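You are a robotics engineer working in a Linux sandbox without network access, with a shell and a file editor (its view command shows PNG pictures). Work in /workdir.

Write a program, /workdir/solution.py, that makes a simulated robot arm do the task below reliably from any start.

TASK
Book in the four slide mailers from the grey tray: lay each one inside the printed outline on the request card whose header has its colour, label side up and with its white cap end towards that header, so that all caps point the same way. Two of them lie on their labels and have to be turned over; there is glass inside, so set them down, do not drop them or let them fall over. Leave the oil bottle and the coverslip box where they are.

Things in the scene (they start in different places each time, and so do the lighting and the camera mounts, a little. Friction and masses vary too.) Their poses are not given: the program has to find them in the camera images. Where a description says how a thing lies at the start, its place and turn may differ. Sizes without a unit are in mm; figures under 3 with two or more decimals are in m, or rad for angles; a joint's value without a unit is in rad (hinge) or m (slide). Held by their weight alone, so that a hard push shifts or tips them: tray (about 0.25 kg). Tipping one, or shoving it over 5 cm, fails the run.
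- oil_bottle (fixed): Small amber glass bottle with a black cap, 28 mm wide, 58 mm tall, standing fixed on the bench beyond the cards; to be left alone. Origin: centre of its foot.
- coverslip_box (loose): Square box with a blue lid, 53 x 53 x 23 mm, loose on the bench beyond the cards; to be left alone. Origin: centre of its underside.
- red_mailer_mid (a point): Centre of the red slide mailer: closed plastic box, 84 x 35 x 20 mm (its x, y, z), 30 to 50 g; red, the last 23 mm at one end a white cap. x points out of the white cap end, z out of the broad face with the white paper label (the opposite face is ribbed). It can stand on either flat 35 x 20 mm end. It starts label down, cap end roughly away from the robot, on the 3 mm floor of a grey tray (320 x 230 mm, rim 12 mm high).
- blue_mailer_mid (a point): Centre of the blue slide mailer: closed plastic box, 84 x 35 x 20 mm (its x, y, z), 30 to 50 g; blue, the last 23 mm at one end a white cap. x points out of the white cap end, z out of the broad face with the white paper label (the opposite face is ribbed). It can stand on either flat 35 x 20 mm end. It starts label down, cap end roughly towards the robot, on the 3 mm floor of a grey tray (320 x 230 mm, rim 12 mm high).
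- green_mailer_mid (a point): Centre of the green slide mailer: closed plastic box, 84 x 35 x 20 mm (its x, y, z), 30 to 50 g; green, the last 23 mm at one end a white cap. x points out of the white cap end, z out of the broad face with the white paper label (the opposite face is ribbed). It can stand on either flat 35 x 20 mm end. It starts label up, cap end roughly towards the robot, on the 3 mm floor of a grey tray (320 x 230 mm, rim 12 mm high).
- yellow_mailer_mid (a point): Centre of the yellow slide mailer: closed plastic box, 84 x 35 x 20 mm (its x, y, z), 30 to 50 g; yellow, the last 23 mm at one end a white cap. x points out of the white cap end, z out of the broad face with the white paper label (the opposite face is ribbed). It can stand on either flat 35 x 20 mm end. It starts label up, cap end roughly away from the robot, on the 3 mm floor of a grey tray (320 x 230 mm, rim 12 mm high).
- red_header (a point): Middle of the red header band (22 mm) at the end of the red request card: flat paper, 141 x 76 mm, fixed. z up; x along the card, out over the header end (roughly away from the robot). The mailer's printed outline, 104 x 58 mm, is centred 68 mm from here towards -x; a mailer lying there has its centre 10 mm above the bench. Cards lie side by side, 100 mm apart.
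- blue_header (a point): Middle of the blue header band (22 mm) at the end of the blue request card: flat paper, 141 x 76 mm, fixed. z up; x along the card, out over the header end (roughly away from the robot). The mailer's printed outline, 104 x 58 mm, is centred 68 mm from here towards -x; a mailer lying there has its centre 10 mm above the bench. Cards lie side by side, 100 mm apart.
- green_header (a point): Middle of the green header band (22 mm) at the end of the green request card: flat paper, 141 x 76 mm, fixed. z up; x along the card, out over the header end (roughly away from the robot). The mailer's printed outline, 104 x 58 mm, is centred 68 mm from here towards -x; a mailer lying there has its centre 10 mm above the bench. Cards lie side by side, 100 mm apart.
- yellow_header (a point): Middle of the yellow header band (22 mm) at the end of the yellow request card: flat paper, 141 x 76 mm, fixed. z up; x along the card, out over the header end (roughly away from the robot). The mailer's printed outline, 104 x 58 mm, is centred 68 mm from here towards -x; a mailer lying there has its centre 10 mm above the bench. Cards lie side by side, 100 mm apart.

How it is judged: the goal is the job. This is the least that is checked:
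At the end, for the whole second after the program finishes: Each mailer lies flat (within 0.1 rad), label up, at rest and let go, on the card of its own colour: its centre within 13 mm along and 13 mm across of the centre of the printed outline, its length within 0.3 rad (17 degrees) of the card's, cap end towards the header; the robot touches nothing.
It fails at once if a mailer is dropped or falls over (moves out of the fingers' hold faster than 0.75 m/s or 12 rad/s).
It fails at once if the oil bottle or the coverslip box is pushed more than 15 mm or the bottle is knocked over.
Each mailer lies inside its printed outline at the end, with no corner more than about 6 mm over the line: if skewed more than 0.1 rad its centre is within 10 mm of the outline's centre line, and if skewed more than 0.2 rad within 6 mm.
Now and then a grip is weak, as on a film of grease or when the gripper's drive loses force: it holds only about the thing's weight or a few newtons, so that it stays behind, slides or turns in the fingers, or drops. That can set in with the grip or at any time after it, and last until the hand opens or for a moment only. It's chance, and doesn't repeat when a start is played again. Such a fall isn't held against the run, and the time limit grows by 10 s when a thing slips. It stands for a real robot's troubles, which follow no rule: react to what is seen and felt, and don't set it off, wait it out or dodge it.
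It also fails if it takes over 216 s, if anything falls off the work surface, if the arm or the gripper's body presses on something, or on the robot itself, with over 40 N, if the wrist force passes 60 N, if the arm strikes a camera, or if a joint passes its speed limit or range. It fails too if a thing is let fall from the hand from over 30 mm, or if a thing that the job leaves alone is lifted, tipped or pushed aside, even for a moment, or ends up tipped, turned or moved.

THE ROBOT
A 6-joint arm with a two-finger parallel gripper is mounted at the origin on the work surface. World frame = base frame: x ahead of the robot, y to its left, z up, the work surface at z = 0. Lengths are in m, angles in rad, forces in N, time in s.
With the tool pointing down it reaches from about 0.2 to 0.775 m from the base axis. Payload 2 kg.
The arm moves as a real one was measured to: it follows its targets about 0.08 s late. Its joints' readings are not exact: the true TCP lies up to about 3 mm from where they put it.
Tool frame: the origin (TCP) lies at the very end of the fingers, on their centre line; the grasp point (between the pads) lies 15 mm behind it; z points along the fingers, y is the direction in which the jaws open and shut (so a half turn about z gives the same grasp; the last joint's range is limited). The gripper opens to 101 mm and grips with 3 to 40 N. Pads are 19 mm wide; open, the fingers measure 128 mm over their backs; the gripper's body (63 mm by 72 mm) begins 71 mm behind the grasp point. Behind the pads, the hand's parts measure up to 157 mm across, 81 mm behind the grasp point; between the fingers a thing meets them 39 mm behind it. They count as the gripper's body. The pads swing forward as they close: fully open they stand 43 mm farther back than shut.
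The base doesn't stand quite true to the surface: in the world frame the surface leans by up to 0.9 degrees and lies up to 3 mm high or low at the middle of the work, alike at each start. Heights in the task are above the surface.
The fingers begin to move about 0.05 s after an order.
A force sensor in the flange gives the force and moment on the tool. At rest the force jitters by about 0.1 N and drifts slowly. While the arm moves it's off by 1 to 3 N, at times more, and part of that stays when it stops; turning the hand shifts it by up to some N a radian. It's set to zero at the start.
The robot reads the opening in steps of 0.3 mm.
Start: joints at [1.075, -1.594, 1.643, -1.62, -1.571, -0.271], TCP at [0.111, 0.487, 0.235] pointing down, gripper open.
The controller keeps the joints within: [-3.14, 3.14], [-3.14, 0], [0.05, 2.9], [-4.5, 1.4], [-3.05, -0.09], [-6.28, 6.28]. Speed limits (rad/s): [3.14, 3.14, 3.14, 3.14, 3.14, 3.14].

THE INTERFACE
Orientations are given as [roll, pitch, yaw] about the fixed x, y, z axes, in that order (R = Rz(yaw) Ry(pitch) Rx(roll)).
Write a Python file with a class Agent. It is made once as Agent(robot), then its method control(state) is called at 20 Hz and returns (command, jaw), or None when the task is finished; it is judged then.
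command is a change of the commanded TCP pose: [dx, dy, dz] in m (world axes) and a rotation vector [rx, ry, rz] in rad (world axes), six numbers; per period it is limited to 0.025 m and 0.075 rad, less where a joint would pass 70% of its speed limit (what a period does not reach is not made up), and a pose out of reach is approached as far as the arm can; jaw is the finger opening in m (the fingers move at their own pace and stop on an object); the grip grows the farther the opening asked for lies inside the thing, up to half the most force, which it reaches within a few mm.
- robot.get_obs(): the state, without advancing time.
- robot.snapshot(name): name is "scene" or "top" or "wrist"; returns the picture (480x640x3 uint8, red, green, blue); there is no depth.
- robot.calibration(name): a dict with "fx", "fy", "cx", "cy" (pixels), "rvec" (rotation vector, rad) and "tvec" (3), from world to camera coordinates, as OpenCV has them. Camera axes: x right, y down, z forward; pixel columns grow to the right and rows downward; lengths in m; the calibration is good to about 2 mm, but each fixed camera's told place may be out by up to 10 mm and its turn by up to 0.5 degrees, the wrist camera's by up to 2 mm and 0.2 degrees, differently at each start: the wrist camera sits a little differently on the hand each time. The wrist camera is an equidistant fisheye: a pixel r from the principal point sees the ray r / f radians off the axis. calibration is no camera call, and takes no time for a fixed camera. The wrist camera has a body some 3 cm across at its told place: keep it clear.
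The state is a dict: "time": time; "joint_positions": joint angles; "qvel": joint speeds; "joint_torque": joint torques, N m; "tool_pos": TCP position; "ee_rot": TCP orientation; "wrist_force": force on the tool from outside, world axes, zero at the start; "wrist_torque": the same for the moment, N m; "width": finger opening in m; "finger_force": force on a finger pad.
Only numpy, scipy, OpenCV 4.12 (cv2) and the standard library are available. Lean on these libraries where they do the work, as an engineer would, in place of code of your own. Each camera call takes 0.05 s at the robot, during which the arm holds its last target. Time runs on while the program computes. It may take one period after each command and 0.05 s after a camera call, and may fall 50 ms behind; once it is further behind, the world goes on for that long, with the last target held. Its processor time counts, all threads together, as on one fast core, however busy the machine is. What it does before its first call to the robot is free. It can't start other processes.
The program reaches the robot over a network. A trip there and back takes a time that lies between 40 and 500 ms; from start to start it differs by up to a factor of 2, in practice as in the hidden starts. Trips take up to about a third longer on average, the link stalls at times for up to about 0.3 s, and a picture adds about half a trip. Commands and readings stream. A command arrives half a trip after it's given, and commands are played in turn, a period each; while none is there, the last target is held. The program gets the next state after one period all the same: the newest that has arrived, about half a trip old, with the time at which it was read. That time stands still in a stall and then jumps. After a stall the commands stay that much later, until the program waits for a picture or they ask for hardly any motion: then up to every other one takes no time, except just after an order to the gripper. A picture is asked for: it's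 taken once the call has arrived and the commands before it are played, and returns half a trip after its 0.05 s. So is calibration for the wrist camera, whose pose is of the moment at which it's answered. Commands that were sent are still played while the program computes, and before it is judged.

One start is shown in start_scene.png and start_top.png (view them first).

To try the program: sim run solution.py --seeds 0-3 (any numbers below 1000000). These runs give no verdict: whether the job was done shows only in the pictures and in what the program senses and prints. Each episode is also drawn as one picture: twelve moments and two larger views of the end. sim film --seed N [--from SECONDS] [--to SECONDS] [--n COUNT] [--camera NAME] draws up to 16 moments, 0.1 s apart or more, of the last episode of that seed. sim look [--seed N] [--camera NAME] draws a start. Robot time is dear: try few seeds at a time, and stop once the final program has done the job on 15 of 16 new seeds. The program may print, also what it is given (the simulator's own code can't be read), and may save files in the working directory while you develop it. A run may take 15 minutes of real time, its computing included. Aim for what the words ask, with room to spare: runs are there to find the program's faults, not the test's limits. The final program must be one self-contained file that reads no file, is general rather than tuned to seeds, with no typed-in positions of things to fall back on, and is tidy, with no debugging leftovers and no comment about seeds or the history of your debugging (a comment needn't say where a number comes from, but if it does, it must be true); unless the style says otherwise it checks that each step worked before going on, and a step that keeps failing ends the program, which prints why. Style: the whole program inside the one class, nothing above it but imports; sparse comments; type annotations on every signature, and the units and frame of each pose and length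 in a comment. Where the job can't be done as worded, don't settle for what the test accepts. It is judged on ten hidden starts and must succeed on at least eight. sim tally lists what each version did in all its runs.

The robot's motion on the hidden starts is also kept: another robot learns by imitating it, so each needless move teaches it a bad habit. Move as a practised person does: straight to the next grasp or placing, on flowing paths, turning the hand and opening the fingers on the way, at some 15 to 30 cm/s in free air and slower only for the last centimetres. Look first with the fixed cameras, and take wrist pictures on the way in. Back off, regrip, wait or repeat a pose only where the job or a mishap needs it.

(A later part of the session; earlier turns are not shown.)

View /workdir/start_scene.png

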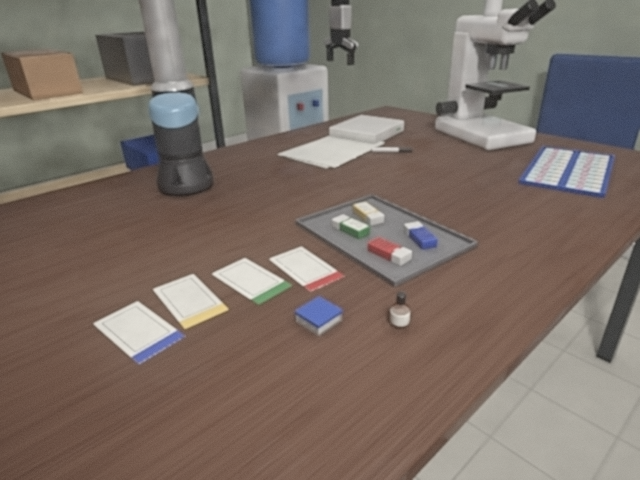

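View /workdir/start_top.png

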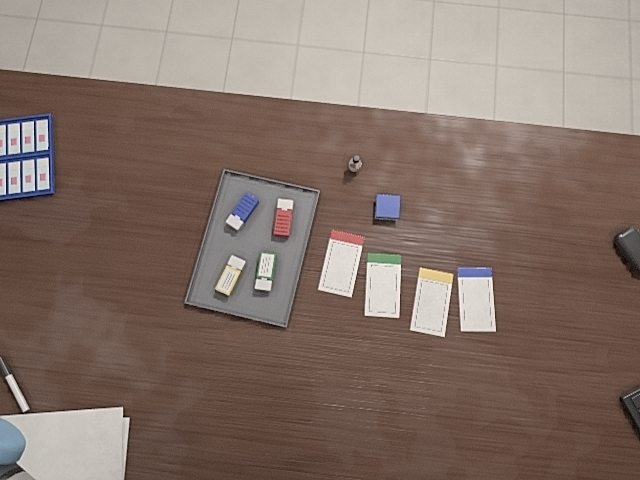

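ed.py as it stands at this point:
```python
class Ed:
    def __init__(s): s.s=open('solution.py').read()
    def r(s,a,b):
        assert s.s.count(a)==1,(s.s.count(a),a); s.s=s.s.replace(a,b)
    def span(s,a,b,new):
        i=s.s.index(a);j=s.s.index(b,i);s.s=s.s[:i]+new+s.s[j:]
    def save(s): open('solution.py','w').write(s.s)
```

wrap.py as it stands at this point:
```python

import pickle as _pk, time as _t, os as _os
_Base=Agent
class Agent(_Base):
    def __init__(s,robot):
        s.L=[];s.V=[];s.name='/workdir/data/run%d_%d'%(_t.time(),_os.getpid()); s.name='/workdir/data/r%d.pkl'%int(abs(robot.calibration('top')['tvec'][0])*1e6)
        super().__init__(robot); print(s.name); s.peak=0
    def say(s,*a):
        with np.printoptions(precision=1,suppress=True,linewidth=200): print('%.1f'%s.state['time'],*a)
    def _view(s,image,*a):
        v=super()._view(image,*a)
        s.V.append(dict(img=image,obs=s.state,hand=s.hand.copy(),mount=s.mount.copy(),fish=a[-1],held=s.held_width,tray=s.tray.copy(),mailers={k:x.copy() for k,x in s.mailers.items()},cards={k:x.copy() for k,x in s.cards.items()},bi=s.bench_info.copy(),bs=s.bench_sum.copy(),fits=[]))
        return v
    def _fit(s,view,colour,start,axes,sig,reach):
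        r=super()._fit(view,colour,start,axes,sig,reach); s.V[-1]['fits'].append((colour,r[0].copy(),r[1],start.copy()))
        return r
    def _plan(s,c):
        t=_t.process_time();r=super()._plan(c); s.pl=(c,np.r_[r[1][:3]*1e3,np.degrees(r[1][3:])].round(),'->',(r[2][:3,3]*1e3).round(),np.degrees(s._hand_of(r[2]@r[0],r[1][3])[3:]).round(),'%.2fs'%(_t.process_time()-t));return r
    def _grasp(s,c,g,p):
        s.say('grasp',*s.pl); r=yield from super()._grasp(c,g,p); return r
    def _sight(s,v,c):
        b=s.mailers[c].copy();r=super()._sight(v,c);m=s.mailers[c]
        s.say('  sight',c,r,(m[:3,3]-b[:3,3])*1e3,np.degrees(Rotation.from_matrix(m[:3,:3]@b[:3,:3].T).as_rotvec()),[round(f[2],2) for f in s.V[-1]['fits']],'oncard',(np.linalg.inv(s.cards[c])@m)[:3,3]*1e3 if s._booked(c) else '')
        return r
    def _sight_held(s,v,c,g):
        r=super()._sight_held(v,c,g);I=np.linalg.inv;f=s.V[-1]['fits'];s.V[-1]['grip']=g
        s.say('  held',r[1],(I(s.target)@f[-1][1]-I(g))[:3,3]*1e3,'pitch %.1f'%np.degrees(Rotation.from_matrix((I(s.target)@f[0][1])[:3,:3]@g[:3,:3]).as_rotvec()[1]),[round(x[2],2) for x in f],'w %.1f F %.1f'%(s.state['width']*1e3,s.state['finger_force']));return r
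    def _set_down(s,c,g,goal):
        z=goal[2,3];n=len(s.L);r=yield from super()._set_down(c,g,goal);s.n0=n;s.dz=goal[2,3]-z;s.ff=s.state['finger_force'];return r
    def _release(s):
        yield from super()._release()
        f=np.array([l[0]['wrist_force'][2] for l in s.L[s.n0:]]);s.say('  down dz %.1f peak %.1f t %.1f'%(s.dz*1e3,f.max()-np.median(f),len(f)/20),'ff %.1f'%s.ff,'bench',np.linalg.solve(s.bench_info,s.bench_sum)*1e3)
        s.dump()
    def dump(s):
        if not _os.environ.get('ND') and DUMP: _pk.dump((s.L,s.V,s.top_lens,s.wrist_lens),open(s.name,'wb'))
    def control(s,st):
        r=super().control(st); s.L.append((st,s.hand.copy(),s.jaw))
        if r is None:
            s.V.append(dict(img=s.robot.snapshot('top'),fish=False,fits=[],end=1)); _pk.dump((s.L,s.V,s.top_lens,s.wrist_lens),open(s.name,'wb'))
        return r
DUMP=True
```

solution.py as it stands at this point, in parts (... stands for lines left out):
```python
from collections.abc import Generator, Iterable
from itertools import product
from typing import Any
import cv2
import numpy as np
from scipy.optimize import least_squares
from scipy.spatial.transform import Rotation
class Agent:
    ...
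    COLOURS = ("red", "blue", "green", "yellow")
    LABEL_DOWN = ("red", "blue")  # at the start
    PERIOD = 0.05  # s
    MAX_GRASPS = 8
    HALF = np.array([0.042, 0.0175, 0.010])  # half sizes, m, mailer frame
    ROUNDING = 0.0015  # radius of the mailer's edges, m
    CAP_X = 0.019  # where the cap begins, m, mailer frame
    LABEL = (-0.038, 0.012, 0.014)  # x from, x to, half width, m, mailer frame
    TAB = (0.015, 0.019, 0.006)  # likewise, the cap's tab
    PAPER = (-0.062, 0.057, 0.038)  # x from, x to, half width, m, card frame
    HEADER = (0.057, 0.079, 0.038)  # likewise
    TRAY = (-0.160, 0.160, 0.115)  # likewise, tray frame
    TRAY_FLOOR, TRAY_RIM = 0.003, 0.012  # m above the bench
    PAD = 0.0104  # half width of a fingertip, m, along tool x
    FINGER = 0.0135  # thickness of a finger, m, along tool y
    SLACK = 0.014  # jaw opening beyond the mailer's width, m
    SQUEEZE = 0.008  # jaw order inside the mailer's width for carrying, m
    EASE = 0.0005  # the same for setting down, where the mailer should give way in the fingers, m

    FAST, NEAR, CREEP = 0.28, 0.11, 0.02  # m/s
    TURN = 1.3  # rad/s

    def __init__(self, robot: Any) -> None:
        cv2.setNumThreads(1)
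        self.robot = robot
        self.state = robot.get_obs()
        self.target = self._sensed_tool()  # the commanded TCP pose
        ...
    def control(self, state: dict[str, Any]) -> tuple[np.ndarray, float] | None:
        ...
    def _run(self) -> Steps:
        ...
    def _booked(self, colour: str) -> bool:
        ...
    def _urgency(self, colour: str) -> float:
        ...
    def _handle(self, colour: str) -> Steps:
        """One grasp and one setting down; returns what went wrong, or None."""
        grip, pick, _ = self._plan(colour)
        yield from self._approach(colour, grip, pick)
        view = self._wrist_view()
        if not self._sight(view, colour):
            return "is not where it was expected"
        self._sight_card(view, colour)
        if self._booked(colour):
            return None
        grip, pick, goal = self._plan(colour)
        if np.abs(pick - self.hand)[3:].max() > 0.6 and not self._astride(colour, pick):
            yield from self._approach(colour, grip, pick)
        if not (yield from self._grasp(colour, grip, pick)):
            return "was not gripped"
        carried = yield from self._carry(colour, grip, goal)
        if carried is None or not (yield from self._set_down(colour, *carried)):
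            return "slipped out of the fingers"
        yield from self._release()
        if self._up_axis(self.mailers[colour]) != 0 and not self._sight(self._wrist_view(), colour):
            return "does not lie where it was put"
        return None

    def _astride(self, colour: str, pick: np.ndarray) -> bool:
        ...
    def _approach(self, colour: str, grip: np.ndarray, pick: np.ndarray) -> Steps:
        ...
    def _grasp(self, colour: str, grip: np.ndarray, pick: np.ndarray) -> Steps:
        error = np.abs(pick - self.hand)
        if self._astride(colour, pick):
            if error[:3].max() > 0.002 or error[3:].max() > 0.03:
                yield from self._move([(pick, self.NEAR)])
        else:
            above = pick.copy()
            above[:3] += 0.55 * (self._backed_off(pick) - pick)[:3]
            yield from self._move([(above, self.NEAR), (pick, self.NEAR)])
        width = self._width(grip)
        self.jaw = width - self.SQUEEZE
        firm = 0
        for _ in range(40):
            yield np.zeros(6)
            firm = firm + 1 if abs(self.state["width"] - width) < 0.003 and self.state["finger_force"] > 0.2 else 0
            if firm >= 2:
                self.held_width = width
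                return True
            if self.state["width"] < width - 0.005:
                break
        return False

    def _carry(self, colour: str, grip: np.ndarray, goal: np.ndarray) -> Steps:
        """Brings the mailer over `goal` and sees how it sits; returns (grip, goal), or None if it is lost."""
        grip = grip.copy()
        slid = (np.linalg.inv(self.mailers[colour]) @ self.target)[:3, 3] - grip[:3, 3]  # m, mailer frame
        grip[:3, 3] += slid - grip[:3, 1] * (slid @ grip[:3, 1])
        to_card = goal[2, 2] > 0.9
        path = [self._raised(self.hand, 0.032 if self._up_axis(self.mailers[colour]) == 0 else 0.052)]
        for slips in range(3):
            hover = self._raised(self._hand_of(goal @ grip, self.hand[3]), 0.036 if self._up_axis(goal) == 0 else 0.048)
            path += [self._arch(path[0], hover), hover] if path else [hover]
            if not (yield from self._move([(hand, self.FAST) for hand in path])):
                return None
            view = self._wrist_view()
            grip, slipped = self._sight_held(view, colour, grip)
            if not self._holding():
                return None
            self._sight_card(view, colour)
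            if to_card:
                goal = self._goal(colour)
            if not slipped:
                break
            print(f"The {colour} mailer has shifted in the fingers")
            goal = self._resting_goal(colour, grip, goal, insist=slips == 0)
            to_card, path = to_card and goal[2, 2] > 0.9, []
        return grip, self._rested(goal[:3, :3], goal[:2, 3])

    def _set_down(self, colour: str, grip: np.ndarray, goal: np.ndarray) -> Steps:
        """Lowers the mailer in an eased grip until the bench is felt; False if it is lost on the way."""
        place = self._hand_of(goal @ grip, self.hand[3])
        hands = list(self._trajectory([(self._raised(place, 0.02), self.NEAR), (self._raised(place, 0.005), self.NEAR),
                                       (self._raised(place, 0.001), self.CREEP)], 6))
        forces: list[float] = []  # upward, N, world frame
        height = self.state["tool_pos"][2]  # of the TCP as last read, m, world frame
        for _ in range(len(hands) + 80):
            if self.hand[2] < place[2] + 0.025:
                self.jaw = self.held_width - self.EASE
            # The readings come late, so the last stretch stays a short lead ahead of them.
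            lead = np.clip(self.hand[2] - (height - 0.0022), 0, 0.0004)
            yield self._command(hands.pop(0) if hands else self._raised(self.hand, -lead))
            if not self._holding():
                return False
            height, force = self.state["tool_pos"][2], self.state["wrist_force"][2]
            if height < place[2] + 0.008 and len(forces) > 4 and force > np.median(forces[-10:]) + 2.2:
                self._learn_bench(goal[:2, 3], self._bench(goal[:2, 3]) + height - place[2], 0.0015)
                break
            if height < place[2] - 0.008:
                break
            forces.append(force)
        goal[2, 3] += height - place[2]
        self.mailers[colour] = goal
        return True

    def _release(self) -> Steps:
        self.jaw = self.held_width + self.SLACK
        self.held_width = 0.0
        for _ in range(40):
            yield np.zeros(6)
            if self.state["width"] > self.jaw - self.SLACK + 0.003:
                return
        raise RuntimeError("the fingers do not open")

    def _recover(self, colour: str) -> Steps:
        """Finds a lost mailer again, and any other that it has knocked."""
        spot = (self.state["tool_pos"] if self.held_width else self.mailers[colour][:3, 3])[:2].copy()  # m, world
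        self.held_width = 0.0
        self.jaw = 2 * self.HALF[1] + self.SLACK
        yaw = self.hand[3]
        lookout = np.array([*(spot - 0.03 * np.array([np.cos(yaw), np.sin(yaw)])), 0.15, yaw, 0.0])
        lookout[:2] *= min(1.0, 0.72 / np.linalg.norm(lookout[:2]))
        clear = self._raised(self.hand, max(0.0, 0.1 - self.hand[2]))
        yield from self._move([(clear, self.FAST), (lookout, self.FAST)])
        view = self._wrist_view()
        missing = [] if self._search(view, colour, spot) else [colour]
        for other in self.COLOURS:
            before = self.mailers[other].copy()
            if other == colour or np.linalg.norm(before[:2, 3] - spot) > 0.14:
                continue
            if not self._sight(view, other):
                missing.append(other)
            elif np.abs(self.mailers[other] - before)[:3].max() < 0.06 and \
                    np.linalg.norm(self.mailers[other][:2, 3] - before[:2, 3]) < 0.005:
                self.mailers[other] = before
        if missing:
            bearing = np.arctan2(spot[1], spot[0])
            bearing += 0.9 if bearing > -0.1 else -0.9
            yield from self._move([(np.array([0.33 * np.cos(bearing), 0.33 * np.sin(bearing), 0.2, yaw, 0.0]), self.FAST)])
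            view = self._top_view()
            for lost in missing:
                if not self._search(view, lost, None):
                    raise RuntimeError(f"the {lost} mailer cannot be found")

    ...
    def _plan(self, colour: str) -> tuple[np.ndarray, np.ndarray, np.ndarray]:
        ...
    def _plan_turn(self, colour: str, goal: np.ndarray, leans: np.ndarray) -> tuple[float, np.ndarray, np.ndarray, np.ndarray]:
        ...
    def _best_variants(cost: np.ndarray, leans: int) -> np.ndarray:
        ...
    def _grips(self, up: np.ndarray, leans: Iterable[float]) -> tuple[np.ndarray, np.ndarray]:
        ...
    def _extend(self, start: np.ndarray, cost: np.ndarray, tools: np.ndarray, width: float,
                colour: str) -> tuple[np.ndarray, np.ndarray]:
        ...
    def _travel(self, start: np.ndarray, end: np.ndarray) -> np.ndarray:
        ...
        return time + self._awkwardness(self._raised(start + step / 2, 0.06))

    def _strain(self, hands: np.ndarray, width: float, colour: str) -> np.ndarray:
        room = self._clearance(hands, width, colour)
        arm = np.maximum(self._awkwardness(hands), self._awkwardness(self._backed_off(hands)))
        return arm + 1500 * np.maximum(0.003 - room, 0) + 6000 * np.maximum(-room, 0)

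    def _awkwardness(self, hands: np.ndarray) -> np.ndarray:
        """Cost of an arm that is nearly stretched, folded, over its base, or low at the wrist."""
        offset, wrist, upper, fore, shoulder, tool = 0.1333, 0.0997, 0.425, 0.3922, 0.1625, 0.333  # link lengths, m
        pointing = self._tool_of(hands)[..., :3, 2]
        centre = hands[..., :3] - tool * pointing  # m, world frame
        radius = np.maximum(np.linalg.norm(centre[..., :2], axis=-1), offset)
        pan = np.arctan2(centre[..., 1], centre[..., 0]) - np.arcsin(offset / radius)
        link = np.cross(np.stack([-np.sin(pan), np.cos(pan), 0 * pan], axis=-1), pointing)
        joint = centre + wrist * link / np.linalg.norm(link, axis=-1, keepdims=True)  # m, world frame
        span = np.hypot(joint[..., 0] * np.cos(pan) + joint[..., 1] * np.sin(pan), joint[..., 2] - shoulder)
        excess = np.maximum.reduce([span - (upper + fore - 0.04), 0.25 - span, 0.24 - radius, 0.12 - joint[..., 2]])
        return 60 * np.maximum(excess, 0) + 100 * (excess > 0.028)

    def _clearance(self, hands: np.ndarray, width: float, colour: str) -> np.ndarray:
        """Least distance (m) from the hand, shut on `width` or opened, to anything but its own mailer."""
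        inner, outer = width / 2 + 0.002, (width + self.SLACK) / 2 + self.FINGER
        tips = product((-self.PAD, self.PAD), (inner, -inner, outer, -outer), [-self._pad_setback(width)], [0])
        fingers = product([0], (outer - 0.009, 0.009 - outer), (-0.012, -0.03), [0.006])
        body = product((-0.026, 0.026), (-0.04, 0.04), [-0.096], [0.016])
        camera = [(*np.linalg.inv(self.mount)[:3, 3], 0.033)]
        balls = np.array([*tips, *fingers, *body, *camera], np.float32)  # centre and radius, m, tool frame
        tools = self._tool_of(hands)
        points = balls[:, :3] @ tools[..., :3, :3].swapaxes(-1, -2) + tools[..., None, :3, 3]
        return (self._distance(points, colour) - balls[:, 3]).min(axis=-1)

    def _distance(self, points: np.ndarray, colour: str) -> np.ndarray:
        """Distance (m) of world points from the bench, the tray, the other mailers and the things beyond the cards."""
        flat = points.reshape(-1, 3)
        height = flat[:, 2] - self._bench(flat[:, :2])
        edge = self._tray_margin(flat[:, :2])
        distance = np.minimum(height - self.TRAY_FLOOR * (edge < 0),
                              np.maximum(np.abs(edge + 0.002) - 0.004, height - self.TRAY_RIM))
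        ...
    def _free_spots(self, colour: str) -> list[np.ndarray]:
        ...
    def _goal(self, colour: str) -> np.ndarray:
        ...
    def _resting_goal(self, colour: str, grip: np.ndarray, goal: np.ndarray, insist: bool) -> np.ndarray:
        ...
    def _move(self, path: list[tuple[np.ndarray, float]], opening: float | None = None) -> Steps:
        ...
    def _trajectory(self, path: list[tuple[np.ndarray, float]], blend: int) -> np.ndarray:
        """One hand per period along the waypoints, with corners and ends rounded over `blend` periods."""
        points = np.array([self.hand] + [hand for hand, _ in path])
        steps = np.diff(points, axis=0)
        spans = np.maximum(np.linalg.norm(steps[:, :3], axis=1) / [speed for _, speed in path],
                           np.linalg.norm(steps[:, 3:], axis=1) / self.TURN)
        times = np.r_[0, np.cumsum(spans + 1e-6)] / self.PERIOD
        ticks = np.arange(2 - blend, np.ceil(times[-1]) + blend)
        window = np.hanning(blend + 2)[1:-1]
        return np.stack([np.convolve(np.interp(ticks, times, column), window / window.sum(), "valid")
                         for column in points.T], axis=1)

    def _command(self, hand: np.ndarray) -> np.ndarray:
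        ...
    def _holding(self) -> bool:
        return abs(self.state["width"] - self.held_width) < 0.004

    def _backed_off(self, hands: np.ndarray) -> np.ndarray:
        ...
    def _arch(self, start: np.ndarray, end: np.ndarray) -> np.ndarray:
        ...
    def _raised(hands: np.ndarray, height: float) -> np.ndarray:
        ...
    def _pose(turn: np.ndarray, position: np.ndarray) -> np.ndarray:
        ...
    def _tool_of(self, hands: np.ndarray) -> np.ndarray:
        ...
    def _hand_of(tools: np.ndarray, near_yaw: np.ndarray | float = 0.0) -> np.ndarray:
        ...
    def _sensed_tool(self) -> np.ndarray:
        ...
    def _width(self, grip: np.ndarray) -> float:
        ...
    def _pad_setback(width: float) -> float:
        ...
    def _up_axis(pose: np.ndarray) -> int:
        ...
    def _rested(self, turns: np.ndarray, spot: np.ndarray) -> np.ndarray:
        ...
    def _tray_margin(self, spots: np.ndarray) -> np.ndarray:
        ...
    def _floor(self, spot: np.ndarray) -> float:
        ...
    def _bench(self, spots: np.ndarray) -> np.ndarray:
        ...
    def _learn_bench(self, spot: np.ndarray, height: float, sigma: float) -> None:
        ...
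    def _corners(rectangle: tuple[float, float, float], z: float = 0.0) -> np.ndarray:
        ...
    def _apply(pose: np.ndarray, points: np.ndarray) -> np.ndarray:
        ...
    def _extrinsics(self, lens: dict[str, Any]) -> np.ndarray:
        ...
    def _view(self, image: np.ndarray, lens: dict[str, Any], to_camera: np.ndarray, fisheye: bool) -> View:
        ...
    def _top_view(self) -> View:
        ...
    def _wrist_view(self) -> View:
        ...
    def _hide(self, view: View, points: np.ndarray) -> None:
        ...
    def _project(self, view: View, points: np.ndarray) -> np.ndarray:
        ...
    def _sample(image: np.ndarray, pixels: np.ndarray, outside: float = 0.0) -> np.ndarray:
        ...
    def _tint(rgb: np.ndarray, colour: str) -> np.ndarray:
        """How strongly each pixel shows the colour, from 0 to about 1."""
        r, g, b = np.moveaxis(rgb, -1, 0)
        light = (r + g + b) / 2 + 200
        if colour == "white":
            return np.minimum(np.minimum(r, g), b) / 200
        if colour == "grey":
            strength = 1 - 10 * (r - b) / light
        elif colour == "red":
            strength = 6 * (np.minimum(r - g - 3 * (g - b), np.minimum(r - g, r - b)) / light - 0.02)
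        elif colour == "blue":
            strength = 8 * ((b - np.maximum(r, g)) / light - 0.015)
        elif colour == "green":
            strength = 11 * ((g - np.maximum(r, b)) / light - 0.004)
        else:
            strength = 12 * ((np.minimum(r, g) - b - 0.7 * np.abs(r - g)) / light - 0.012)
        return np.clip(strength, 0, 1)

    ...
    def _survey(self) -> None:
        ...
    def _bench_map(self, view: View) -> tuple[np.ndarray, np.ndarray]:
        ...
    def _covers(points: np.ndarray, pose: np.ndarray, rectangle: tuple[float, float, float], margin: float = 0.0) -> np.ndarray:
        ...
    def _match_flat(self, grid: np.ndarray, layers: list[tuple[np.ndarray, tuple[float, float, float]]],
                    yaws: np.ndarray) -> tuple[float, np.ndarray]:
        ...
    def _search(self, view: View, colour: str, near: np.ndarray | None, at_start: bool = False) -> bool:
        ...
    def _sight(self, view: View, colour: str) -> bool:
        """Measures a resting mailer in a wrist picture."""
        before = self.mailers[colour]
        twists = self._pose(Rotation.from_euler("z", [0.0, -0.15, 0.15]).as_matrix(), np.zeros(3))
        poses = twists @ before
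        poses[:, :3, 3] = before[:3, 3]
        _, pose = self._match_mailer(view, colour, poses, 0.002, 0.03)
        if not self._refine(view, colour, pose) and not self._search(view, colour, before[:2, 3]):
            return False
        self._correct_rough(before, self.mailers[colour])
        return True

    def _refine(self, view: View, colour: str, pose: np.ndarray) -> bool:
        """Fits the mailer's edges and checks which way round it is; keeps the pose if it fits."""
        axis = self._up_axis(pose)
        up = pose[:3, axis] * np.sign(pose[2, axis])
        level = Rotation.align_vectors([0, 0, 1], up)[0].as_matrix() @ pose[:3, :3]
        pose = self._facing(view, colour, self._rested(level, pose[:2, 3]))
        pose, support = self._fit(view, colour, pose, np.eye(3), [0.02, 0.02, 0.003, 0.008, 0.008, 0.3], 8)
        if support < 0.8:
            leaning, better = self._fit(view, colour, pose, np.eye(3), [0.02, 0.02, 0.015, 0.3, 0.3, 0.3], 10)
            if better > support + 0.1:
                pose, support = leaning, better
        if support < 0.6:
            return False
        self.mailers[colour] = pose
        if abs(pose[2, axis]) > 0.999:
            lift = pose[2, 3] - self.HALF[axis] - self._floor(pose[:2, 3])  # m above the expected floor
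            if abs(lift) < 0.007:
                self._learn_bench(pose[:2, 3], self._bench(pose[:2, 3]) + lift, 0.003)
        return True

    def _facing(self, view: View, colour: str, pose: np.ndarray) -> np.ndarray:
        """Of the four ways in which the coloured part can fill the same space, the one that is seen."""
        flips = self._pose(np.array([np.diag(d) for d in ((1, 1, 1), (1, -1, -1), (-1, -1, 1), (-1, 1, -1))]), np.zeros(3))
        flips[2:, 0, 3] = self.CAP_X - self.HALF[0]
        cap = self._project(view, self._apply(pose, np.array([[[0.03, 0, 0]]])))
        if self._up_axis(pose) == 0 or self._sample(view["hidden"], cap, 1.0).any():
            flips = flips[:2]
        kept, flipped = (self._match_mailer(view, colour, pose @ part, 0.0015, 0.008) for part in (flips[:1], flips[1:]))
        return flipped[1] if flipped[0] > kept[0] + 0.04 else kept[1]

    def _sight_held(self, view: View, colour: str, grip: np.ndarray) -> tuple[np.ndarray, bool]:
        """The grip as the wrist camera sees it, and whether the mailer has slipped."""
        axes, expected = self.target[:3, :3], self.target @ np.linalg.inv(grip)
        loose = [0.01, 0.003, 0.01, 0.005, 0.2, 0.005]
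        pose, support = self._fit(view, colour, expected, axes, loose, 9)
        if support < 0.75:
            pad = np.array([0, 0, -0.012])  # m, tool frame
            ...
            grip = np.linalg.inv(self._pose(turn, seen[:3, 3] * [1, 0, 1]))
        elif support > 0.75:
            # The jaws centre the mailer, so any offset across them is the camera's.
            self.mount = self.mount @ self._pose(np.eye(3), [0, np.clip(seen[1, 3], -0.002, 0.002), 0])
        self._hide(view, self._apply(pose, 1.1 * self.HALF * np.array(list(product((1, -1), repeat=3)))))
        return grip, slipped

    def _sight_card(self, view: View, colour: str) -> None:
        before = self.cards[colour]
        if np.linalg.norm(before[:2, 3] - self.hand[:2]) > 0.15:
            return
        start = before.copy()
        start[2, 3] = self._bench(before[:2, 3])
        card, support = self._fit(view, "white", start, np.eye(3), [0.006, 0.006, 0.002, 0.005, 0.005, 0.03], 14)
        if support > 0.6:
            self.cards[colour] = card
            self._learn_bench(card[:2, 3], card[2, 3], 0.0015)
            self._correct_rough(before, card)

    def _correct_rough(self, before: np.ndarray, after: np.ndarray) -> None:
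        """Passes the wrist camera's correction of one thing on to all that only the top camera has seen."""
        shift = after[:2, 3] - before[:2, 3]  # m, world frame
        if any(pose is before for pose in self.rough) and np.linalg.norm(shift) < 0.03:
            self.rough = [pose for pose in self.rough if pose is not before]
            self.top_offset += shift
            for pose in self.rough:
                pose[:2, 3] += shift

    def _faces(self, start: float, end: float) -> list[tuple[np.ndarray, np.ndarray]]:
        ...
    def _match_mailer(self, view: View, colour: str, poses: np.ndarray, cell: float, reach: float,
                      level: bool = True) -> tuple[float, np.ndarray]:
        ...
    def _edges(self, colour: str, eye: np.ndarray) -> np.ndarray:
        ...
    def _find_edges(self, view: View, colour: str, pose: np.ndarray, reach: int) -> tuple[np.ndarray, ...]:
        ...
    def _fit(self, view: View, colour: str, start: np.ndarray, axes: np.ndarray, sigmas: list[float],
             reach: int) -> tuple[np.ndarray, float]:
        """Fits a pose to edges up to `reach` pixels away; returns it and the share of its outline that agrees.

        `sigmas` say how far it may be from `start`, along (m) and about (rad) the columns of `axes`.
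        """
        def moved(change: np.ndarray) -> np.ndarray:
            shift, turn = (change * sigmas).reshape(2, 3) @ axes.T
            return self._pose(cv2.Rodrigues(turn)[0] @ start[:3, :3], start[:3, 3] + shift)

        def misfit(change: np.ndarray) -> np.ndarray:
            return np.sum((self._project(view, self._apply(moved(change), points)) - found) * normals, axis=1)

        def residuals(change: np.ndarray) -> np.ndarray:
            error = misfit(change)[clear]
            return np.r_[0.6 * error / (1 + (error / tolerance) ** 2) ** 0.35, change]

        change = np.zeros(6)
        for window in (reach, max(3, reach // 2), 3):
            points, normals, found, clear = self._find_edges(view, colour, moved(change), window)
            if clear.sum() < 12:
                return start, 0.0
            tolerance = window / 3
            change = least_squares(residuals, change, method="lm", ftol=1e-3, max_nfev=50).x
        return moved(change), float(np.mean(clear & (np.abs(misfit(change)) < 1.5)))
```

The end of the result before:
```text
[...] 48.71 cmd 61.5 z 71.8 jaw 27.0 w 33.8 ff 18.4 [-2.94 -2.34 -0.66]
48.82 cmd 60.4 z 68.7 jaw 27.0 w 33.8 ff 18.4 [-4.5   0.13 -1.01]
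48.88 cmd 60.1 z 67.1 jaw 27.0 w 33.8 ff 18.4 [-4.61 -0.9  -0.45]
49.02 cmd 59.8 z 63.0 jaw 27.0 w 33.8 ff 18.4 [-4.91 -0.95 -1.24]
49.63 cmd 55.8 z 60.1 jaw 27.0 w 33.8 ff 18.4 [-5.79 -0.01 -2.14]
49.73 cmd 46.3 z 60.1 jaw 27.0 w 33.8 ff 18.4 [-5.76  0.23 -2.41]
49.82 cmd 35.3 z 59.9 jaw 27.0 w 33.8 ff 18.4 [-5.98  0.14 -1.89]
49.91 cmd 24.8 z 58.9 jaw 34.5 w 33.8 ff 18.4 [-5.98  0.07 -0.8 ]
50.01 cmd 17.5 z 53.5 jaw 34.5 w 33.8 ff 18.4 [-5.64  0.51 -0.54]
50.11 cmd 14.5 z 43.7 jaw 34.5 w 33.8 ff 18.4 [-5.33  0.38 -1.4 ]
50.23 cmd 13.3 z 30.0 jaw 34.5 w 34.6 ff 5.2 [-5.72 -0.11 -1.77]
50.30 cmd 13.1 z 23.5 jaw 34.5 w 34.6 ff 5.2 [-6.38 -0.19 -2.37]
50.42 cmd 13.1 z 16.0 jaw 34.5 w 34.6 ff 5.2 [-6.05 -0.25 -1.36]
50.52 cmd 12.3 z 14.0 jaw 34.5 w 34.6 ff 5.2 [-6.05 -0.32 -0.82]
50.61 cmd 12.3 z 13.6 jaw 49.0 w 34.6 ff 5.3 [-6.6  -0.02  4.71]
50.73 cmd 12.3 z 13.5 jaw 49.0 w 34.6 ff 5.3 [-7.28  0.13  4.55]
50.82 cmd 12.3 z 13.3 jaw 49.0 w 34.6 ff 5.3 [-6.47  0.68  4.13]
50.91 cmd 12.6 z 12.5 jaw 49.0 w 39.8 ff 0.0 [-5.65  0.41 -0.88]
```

```bash
cd /workdir; python3 - <<'E'
from ed import Ed
e=Ed()
e.r("light = (r + g + b) / 2 + 200","light = 0.75 * (r + g + b) + 90")
# arm model
e.span("    def _awkwardness","    def _clearance",'''    def _awkwardness(self, hands: np.ndarray) -> np.ndarray:
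        excess = self._arm(hands)[1]
        return 60 * np.maximum(excess, 0) + 100 * (excess > 0.028)

    def _arm(self, hands: np.ndarray) -> tuple[np.ndarray, np.ndarray]:
        """Joint angles (up to offsets), and by how much (m) the arm is too stretched, folded or low for comfort."""
        offset, wrist, upper, fore, shoulder, tool = 0.1333, 0.0997, 0.425, 0.3922, 0.1625, 0.333  # link lengths, m
        tool_x, tool_y, tool_z = np.moveaxis(self._tool_of(hands)[..., :3, :3], -1, 0)
        centre = hands[..., :3] - tool * tool_z  # of the last two joints, m, world frame
        radius = np.maximum(np.linalg.norm(centre[..., :2], axis=-1), offset)
        pan = np.arctan2(centre[..., 1], centre[..., 0]) - np.arcsin(offset / radius)
        outward = np.stack([np.cos(pan), np.sin(pan), 0 * pan], axis=-1)
        hinge = np.cross([0, 0, 1], outward)
        link = np.cross(hinge, tool_z)
        link /= np.linalg.norm(link, axis=-1, keepdims=True)
        joint = centre + wrist * link  # the fourth, m, world frame
        out, up = np.sum(joint * outward, axis=-1), joint[..., 2] - shoulder
        span = np.hypot(out, up)
        elbow = np.arccos(np.clip((span ** 2 - upper ** 2 - fore ** 2) / (2 * upper * fore), -1, 1))
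        lift = -np.arctan2(up, out) - np.arctan2(fore * np.sin(elbow), upper + fore * np.cos(elbow))
        pitch = np.arctan2(link[..., 2], -np.sum(link * outward, axis=-1))
        swing = np.arccos(np.sum(hinge * tool_z, axis=-1))
        spin = np.arctan2(np.sum(link * tool_y, axis=-1), np.sum(link * tool_x, axis=-1))
        excess = np.maximum.reduce([span - (upper + fore - 0.04), 0.25 - span, 0.24 - radius, 0.12 - joint[..., 2]])
        return np.stack([pan, lift, elbow, pitch - lift - elbow, swing, spin], axis=-1), excess

''')
e.span("        points = np.array([self.hand] + [hand","        ticks = ",'''        pieces = 8
        corners = np.array([self.hand] + [hand for hand, _ in path])
        points = np.vstack([*np.linspace(corners[:-1], corners[1:], pieces, endpoint=False, axis=1), corners[-1:]])
        steps, joint_steps = np.diff(points, axis=0), np.diff(np.unwrap(self._arm(points)[0], axis=0), axis=0)
        spans = np.maximum.reduce([np.linalg.norm(steps[:, :3], axis=1) / np.repeat([speed for _, speed in path], pieces),
                                   np.linalg.norm(steps[:, 3:], axis=1) / self.TURN,
                                   np.abs(joint_steps).max(axis=1) / self.JOINT_SPEED])
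        times = np.r_[0, np.cumsum(spans + 1e-6)] / self.PERIOD
''')
e.r("    TURN = 1.3  # rad/s","    TURN, JOINT_SPEED = 1.3, 1.8  # rad/s")
# set down
e.span("    def _set_down","    def _recover",'''    def _set_down(self, colour: str, grip: np.ndarray, goal: np.ndarray) -> Steps:
        """Lowers the mailer in an eased grip until the bench is felt; False if it is lost on the way."""
        place = self._hand_of(goal @ grip, self.hand[3])
        hands = list(self._trajectory([(self._raised(place, 0.02), self.NEAR), (self._raised(place, 0.004), self.NEAR),
                                       (place, self.CREEP)], 6))
        tips_land = self._floor(goal[:2, 3]) + self.PAD * abs(np.sin(place[4])) \\
            - self._pad_setback(self.held_width) * np.cos(place[4])  # TCP height, m, world frame
        height = self.state["tool_pos"][2]  # of the TCP as last read, m, world frame
        forces: list[float] = []  # upward, N, world frame
        for _ in range(len(hands) + 100):
            if self.hand[2] < place[2] + 0.018:
                self.jaw = self.held_width - self.EASE
            # The readings come late, so the last stretch stays only a short lead ahead of them.
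            lead = np.clip(height - tips_land - 0.001, 0.001, 0.0028)
            step = np.clip(self.hand[2] - (height - lead), 0, 0.0004)
            yield self._command(hands.pop(0) if hands else self._raised(self.hand, -step))
            if not self._holding():
                return False
            height, force = self.state["tool_pos"][2], self.state["wrist_force"][2]
            if height < place[2] + 0.008 and len(forces) > 4 and force > np.median(forces[-10:]) + 2.2:
                self._learn_bench(goal[:2, 3], self._bench(goal[:2, 3]) + height - place[2], 0.002)
                break
            if height < place[2] - 0.008:
                break  # a weak grip gives way before the bench can be felt
            forces.append(force)
        self.mailers[colour] = self._rested(goal[:3, :3], goal[:2, 3])
        return True

    def _open(self, width: float) -> Steps:
        self.jaw, self.held_width = width + self.SLACK, 0.0
        for _ in range(40):
            yield np.zeros(6)
            if self.state["width"] > width + 0.001:
                return
        raise RuntimeError("the fingers do not open")

''')
e.r("yield from self._release()","yield from self._open(self.held_width)")
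e.span("        width = self._width(grip)\n        self.jaw","    def _carry",'''        width = self._width(grip)
        for attempt in range(2):
            self.jaw = width - self.SQUEEZE
            stalled: set[float] = set()  # times of the readings with the fingers on the mailer, s
            for _ in range(40):
                yield np.zeros(6)
                if self.state["width"] < width - 0.005:
                    return False
                if self.state["width"] < width + 0.002:
                    stalled.add(self.state["time"])
                    if self.state["finger_force"] > 10 or len(stalled) > 4:
                        break
            else:
                return False
            if self.state["finger_force"] > 3 or attempt:
                break
            print(f"The grip on the {colour} mailer feels weak; gripping again")
            yield from self._open(width)
        self.held_width = width
        return True

''')
e.r('''        return abs(self.state["width"] - self.held_width) < 0.004''','''        return self.state["finger_force"] > 0.02 or self.state["width"] > self.jaw + 0.002 \\
            and self.jaw < self.held_width''')
e.r('''        return self.state["finger_force"] > 0.02 or self.state["width"] > self.jaw + 0.002 \\
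            and self.jaw < self.held_width''','''        """False once the fingers have reached the opening asked for and feel nothing."""
        return self.state["finger_force"] > 0.02 or self.state["width"] > self.jaw + 0.002''')
# cards
e.span("    def _sight_card","    def _correct_rough",'''    def _sight_cards(self, view: View, colour: str) -> None:
        """Measures the card of this colour if the hand is over it, and any unmeasured card in plain view."""
        for other in sorted(self.COLOURS, key=lambda c: np.linalg.norm(self.cards[c][:2, 3] - self.hand[:2])):
            before = self.cards[other]
            rough = any(pose is before for pose in self.rough)
            outline = self._apply(before, self._edges("white", view["eye"])[:, 0])
            shown = 1 - self._sample(view["hidden"], self._project(view, outline)[None], 1.0).mean()
            ray = view["eye"] - before[:3, 3]
            plain = shown > 0.75 and np.linalg.norm(ray) < min(0.42, 2 * ray[2])
            below = other == colour and shown > 0.3 and np.linalg.norm(before[:2, 3] - self.hand[:2]) < 0.08
            if below or (rough and plain):
                start = before.copy()
                start[2, 3] = self._bench(before[:2, 3])
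                doubt, reach = (0.008, 14) if rough else (0.002, 7)  # m, pixels
                card, support = self._fit(view, "white", start, np.eye(3), [doubt, doubt, 0.002, 0.005, 0.005, 4 * doubt], reach)
                if support > 0.65:
                    self.cards[other] = card
                    self._learn_bench(card[:2, 3], card[2, 3], 0.002)
                    self._correct_rough(before, card)

''')
e.s=e.s.replace("self._sight_card(view","self._sight_cards(view")
# scale nuisance
e.r('''            shift, turn = (change * sigmas).reshape(2, 3) @ axes.T''','''            shift, turn = (change[:6] * sigmas).reshape(2, 3) @ axes.T''')
e.r('''            return np.sum((self._project(view, self._apply(moved(change), points)) - found) * normals, axis=1)''','''            # Blur and shading make a thing look a little larger or smaller than it is.
            scaled = points * (1 + change[6] * (0.003 if colour == "white" else 0.009))
            return np.sum((self._project(view, self._apply(moved(change), scaled)) - found) * normals, axis=1)''')
e.r("change = np.zeros(6)","change = np.zeros(7)")
e.r('''        pose = self._facing(view, colour, self._rested(level, pose[:2, 3]))
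        pose, support = self._fit(view, colour, pose, np.eye(3), [0.02, 0.02, 0.003, 0.008, 0.008, 0.3], 8)''','''        pose = self._facing(view, colour, self._rested(level, pose[:2, 3]))
        pose, support = self._fit(view, colour, pose, np.eye(3), [0.02, 0.02, 0.002, 0.008, 0.008, 0.3], 8)''')
e.r('''        before = self.mailers[colour]
        twists =''','''        before = self.mailers[colour]
        if self._astride(colour, self.hand):
            pose, support = self._fit(view, colour, before, np.eye(3), [0.002, 0.002, 0.002, 0.008, 0.008, 0.03], 8)
            if support > 0.7:
                self.mailers[colour] = self._facing(view, colour, pose, keep=True)
                return True
        twists =''')
e.span("    def _facing","    def _sight_held",'''    def _facing(self, view: View, colour: str, pose: np.ndarray) -> np.ndarray:
        """Of the four ways in which the coloured part can fill the same space, the one that is seen."""
        flips = self._pose(np.array([np.diag(d) for d in ((1, 1, 1), (1, -1, -1), (-1, -1, 1), (-1, 1, -1))]), np.zeros(3))
        flips[2:, 0, 3] = self.CAP_X - self.HALF[0]
        cap = self._project(view, self._apply(pose, np.array([[[0.03, 0, 0]]])))
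        if self._up_axis(pose) == 0 or self._sample(view["hidden"], cap, 1.0).any():
            flips = flips[:2]
        scores = np.array([self._match_mailer(view, colour, pose @ flip[None], 0.0015, 0.008)[0] for flip in flips])
        scores[0] += 0.06
        return pose @ flips[np.argmax(scores)]

''')
e.r(", pose, keep=True)",", pose)")
e.save()
s=open('wrap.py').read()
s=s.replace("def _release(s):\n        yield from super()._release()","def _open(s,w):\n        yield from super()._open(w)\n        if not hasattr(s,'n0'): return").replace("s.dz=goal[2,3]-z;","s.dz=s.state['tool_pos'][2]-(goal@g)[2,3];")
s=s.replace("    def _view(","""    def _facing(s,v,c,p):
        r=super()._facing(v,c,p)
        if np.abs(r-p).max()>.5: s.say('  FLIP',c,np.diag(p[:3,:3].T@r[:3,:3]))
        return r
    def _view(""")
open('wrap.py','w').write(s)
E
sh dev.sh 2-5
```

```text
seed 2: ran (51.89 s, 0.28 s of it while the program computed)
  peaks (forces smoothed over 0.04 s; joint_speed as a share of its limit): {'wrist_N': 15.84, 'joint_speed': 0.58}
  printed:
    /workdir/data/r43109.pkl
    3.0   sight green True [-7.2 -4.4 -1.7] [-0.   0.  -2.3] [0.96] oncard 
    3.0 grasp green [453. 270.   3.  18.   0.] -> [ 547. -355.   10.] [185.   0.] 0.00s
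    7.7   held False [-2.5  1.5  3.7] pitch -0.9 [0.99] w 34.6 F 7.0
    8.8   down dz 1.7 peak 15.6 t 1.1 ff 7.3 bench [-0.9  0.7 -1.5]
    9.2   sight green True [ 1.7 -0.  -0.7] [ 0.  -0.1  0.1] [0.97] oncard [ 1.7 -0.2  9.5]
    12.7   sight yellow True [ 1.  -1.  -3.1] [ 0.  -0.1 -5.4] [1.0] oncard 
    12.7 grasp yellow [544. 367.   2. 195.   0.] -> [ 498. -246.    9.] [181.   0.] 0.00s
    17.2   held False [-0.6  0.2  2.3] pitch -1.0 [0.95] w 34.4 F 20.0
    18.8   down dz -1.6 peak 14.6 t 1.6 ff 7.5 bench [-1.4  1.3 -1.9]
    19.2   sight yellow True [ 0.1 -0.2 -2.2] [ 0.  -0.2  0. ] [0.93] oncard [ 0.1 -0.2  8.2]
    22.0   sight red True [ 4.7  1.8 -4.2] [-0.  -0.1 -1.4] [1.0] oncard 
    22.0 grasp red [610. 297.  10. 169.  46.] -> [601. 298.  43.] [ 96. -44.] 0.01s
    26.0   held False [-0.3 -0.3  0. ] pitch 0.3 [1.0] w 34.4 F 21.3
    27.9   down dz -2.2 peak 16.5 t 1.9 ff 7.5 bench [-1.9 -1.  -4.1]
    30.0   sight red True [ 1.7 -1.3  1.6] [ 0.  -0.3 -0.2] [1.0] oncard 
    30.0 grasp red [603. 297.  35.  96.  51.] -> [567. -50.   8.] [  6. -39.] 0.00s
    33.1   held False [-0.3 -0.1  2.2] pitch 0.2 [1.0] w 34.1 F 19.1
    34.2   down dz 1.2 peak 10.5 t 1.1 ff 6.5 bench [-1.8 -0.6 -4.1]
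    34.5   sight red True [ 1.5 -0.2 -0.5] [-0.  -0.  -0.5] [0.94] oncard [ 1.5 -0.4  8.6]
    36.9   sight blue True [ 0.1  0.1 -3.6] [-0. -0. -0.] [1.0] oncard 
    36.9 grasp blue [438. 350.  10.  10. -46.] -> [429. 349.  42.] [-5. 44.] 0.02s
    40.8   held False [-1.7  0.2  4.2] pitch 4.9 [1.0] w 34.1 F 21.3
    42.0   down dz 0.2 peak 14.8 t 1.1 ff 7.2 bench [-1.8 -0.5 -4.1]
    44.3   sight blue True [ 2.1 -0.5  0. ] [ 0.   0.2 -0.2] [0.72] oncard 
    44.3 grasp blue [433. 348.  35.  -5. -58.] -> [ 525. -149.    9.] [-5. 32.] 0.00s
    47.7   held False [25.3 33.8  9. ] pitch -1.8 [0.71, 0.0] w 34.1 F 21.6
    49.3   down dz -1.3 peak 15.8 t 1.6 ff 7.4 bench [-1.9 -0.5 -4. ]
    49.6   sight blue True [-0.2  0.1 -1.5] [-0.   0.  -0.3] [0.76] oncard [-0.2  0.1  8.1]
    All four mailers are booked in
seed 3: ran (52.25 s, 0.78 s of it while the program computed)
  peaks (forces smoothed over 0.04 s; joint_speed as a share of its limit): {'wrist_N': 15.23, 'joint_speed': 0.58}
  printed:
    /workdir/data/r10299.pkl
    3.8   sight green True [ 1.8  4.4 -1.3] [-0.1  0.1  1. ] [0.97] oncard 
    3.8 grasp green [543. 116.   4.   1.   0.] -> [ 528. -148.   10.] [-174.    0.] 0.00s
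    8.6   held False [-2.3  1.2  2.9] pitch -1.5 [0.85] w 34.4 F 19.6
    10.2   down dz 0.1 peak 14.2 t 1.5 ff 7.4 bench [-0.6 -0.4 -1.3]
    10.6   sight green True [ 1.3 -0.  -0.9] [-0.  -0.3 -0.1] [0.95] oncard [ 1.3 -0.2 10. ]
    12.7   sight yellow True [ 4.6 -0.8 -1.1] [-0.  -0.1  1.7] [1.0] oncard 
    12.7 grasp yellow [ 692.   78.    4. -188.    0.] -> [ 495. -347.   10.] [-177.    0.] 0.00s
    17.0   held False [-0.5  0.1  1.6] pitch -1.8 [0.87] w 34.4 F 20.2
    18.7   down dz -1.3 peak 14.8 t 1.7 ff 7.5 bench [-0.6 -0.6 -0.6]
    19.1   sight yellow True [-0.1 -0.3 -1.2] [ 0.  -0.2  0.3] [0.99] oncard [-0.1 -0.3  8.5]
    22.1   sight blue True [-0.2 -3.3 -4.1] [ 0.   0.1 -2.4] [0.98] oncard 
    22.1 grasp blue [ 670.  147.   10. -192.   46.] -> [512. -53.  41.] [-148.  -44.] 0.02s
    25.9   held False [-0.5  0.7  0.4] pitch -0.7 [1.0] w 34.4 F 21.3
    27.1   down dz 1.3 peak 14.1 t 1.1 ff 8.0 bench [-0.7 -2.7 -1.3]
    29.0   sight blue True [ 1.2  1.1 -3.5] [-0.  -0.1  0. ] [1.0] oncard 
    29.0 grasp blue [ 513.  -53.   29. -148.   44.] -> [508. -54.   9.] [-177.  -46.] 0.00s
    32.0   held False [ 0.1 -0.8  0.5] pitch -0.3 [0.97] w 34.1 F 20.0
    33.3   down dz 1.6 peak 15.1 t 1.2 ff 6.3 bench [-0.9 -2.3 -1.7]
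    33.6   sight blue True [-0.9  0.1  0.7] [-0.   0.2  0.2] [0.95] oncard [-0.8  0.1 13. ]
    35.5   sight red True [ 1.  -0.6 -0.6] [ 0.   0.1 -2.6] [1.0] oncard 
    35.5 grasp red [ 544.  195.   13. -193.  -46.] -> [ 383. -104.   42.] [-89.  44.] 0.01s
    40.0   held False [-2.1  0.1  5.3] pitch 3.7 [0.97] w 34.1 F 18.7
    41.8   down dz -3.7 peak 13.7 t 1.9 ff 6.9 bench [-1.3  2.7 -2.3]
    44.0   sight red True [ 0.3 -2.2  0. ] [ 0.   0.  -0.2] [0.76] oncard 
    44.0 grasp red [ 383. -108.   34.  -90.  -58.] -> [ 513. -254.    9.] [ 1. 32.] 0.00s
    47.6   held False [28.  31.2 10.4] pitch -2.8 [0.71, 0.0] w 34.1 F 21.7
    49.5   down dz -2.4 peak 15.3 t 1.9 ff 7.6 bench [-1.3  2.2 -1.5]
    49.9   sight red True [ 0.1  0.1 -1.9] [-0.   0.  -0.6] [0.76] oncard [0.1 0.  8.1]
    All four mailers are booked in
seed 4: ran (52.86 s, 0.77 s of it while the program computed)
  peaks (forces smoothed over 0.04 s; joint_speed as a share of its limit): {'wrist_N': 14.42, 'joint_speed': 0.58}
  printed:
    /workdir/data/r49386.pkl
    3.6   sight green True [ 7.8 -0.7 -2.4] [0.  0.1 1.4] [0.95] oncard 
    3.6 grasp green [489. 211.   3.  11.   0.] -> [ 531. -246.    9.] [181.   0.] 0.00s
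    8.6   held False [-1.4  1.1  4.5] pitch -0.7 [0.99] w 34.6 F 10.9
    10.0   down dz 1.4 peak 13.6 t 1.4 ff 7.4 bench [-1.9 -0.6 -1.2]
    10.4   sight green True [ 1.  -0.3 -1.9] [ 0.  -0.2  0.1] [1.0] oncard [ 1.  -0.3  8.9]
    12.8   sight yellow True [-1.8  1.4 -4. ] [ 0.1 -0.1  3.8] [1.0] oncard 
    12.8 grasp yellow [507. 125.   1. 214.   0.] -> [542. -56.   8.] [183.   0.] 0.00s
    16.0   held False [-0.9  0.   2.8] pitch -0.7 [0.99] w 34.4 F 19.6
    17.8   down dz -1.1 peak 14.3 t 1.8 ff 7.5 bench [-2.5 -1.1 -2.8]
    18.2   sight yellow True [ 0.5  0.  -2. ] [ 0.1 -0.1  0.3] [1.0] oncard [ 0.5 -0.   8.7]
    20.0   sight red True [ 7.7  1.8 -5.5] [ 0.  -0.1  0. ] [1.0] oncard 
    20.0 grasp red [637. 125.   8. 180.  46.] -> [627. 125.  42.] [ 90. -44.] 0.02s
    24.3   held False [-0.7 -0.1  1.9] pitch 0.4 [1.0] w 34.4 F 21.7
    25.6   down dz 0.3 peak 8.6 t 1.4 ff 7.8 bench [-2.7 -2.2 -3.6]
    27.8   sight red True [ 1.1 -2.3 -0. ] [ 0.  -0.1 -0. ] [0.8] oncard 
    27.8 grasp red [628. 122.  33.  90.  51.] -> [ 526. -145.    8.] [  0. -39.] 0.00s
    31.5   held False [-0.9  0.1  2.8] pitch 0.1 [0.98] w 34.1 F 20.2
    32.7   down dz 1.8 peak 11.6 t 1.2 ff 6.4 bench [-2.5 -2.4 -3.8]
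    33.1   sight red True [ 1.5 -0.3 -0.7] [-0.  -0.   0.1] [0.98] oncard [ 1.5 -0.3  9.5]
    35.6   sight blue True [-0.7 -0.6 -2.4] [ 0.  -0.1  3.3] [1.0] oncard 
    35.6 grasp blue [614. 227.  11.  13. -46.] -> [ 504. -344.   41.] [26. 44.] 0.01s
    40.2   held False [-1.9 -0.2  4.8] pitch 2.5 [1.0] w 34.1 F 21.6
    42.0   down dz -1.7 peak 13.7 t 1.8 ff 7.1 bench [-2.5 -2.  -2.5]
    44.2   sight blue True [ 5.2  3.1 -0.4] [-0.1 -0.1  0.5] [0.7, 0.71, 0.75] oncard 
    44.2 grasp blue [ 510. -340.   33.   27.  -58.] -> [ 506. -347.    8.] [-4. 32.] 0.00s
    47.5   held True [25.7 33.3  9.3] pitch -5.8 [0.51, 0.0] w 34.4 F 21.4
    The blue mailer has shifted in the fingers
    48.4   held False [20.8 33.6  9.8] pitch 3.3 [0.62, 0.0] w 34.4 F 21.3
    49.8   down dz 4.4 peak 14.5 t 1.4 ff 7.8 bench [-2.5 -2.1 -3.2]
    50.3   sight blue True [-4.7  0.1 -2.5] [-0.   0.   0.1] [0.52, 0.62, 0.61] oncard [-4.6 -0.2  9. ]
    All four mailers are booked in
seed 5: ran (58.47 s, 0.85 s of it while the program computed)
  peaks (forces smoothed over 0.04 s; joint_speed as a share of its limit): {'wrist_N': 14.6, 'joint_speed': 0.58}
  printed:
    /workdir/data/r45431.pkl
    3.2   sight yellow True [ 5.6  0.1 -2.5] [-0.  -0.1  0.9] [1.0] oncard 
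    3.2 grasp yellow [469. 339.   3.  11.  -0.] -> [ 553. -254.   10.] [-3.  0.] 0.00s
    The yellow mailer slipped out of the fingers; looking for it
    6.4   sight red True [-4.4 -2.6 -2.9] [-0.1  0.  -7.2] [0.95, 0.94] oncard 
    6.4   sight green True [ 1.4  2.6 -2.5] [ 0.   0.  -4.3] [0.95, 0.94, 0.9] oncard 
    7.8   sight yellow True [ 1.9  0.7 -1.2] [-0.2 -0.1 -0.2] [1.0] oncard 
    7.8 grasp yellow [468. 337.   1.  11.  -0.] -> [ 550. -254.    9.] [-3.  0.] 0.00s
    12.4   held False [-2.1  1.4  2.1] pitch 0.1 [0.91] w 34.4 F 19.8
    13.9   down dz -0.4 peak 14.3 t 1.6 ff 7.7 bench [-2.2 -0.1 -1.8]
    14.2   sight yellow True [-1.6 -0.2 -1.7] [-0.   0.1 -0. ] [0.92] oncard [-1.6 -0.3  8. ]
    17.6   sight green True [ 2.   3.6 -0.8] [-0.1  0.1  1.4] [0.99] oncard 
    17.6 grasp green [604. 377.   2.  17.   0.] -> [ 502. -355.    9.] [179.   0.] 0.00s
    22.5   held False [-1.1  0.3  2.1] pitch -0.5 [0.93] w 34.4 F 19.8
    24.2   down dz -0.7 peak 14.7 t 1.6 ff 7.7 bench [-2.3  0.  -1.5]
    24.5   sight green True [ 0.6 -0.3 -1.2] [-0.  -0.2 -0. ] [0.95] oncard [ 0.6 -0.3  8.9]
    27.7   sight red True [-3.5  2.1 -4.4] [ 0.1 -0.   0.3] [1.0] oncard 
    27.7 grasp red [487. 263.  10. 173.  46.] -> [478. 264.  42.] [ 95. -44.] 0.01s
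    31.7   held False [-1.3  0.   2. ] pitch -0.3 [1.0] w 34.1 F 21.3
    32.9   down dz 0.5 peak 12.9 t 1.2 ff 7.1 bench [-2.5  0.9 -2.2]
    35.1   sight red True [ 1.5 -2.5 -2.6] [ 0.  -0.2  0. ] [0.93] oncard 
    35.1 grasp red [479. 260.  33.  95.  58.] -> [ 498. -148.    8.] [  5. -32.] 0.00s
    38.6   held False [-0.5 -0.1  2.1] pitch -1.1 [0.98] w 34.1 F 19.3
    39.8   down dz 1.6 peak 13.0 t 1.2 ff 6.5 bench [-2.3  0.5 -2.4]
    40.2   sight red True [ 1.3 -0.3 -0.8] [-0.  -0.  -0.1] [0.99] oncard [ 1.2 -0.4  8.9]
    42.6   sight blue True [ 8.1  3.2 -1.7] [ 0.  -0.1  7.1] [1.0] oncard 
    42.6 grasp blue [622. 273.  12.   7. -46.] -> [613. 271.  42.] [-37.  44.] 0.01s
    46.5   held False [-2.3  0.2  5.3] pitch 5.6 [1.0] w 34.1 F 21.3
    48.2   down dz -2.3 peak 14.5 t 1.7 ff 6.9 bench [-2.4 -0.9 -2.8]
    50.4   sight blue True [ 3.5 -2.7  4.4] [ 0.2 -0.   0.1] [0.95] oncard 
    50.4 grasp blue [618. 267.  41. -37. -65.] -> [571. -60.   8.] [-7. 25.] 0.00s
    53.5   held False [ 0.5 -0.2 -1.7] pitch 0.5 [0.66, 0.66] w 34.4 F 22.3
    55.8   down dz -3.1 peak 14.8 t 2.2 ff 7.7 bench [-2.6 -2.  -2.6]
    56.1   sight blue True [ 0.1  0.1 -2.1] [-0.   0.  -0.5] [0.76] oncard [0.1 0.1 7.5]
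    All four mailers are booked in
seed 2 drawn, picture: /workdir/pics/film_18_2.png
seed 3 drawn, picture: /workdir/pics/film_18_3.png
seed 4 drawn, picture: /workdir/pics/film_18_4.png
seed 5 drawn, picture: /workdir/pics/film_18_5.png
4 run
```

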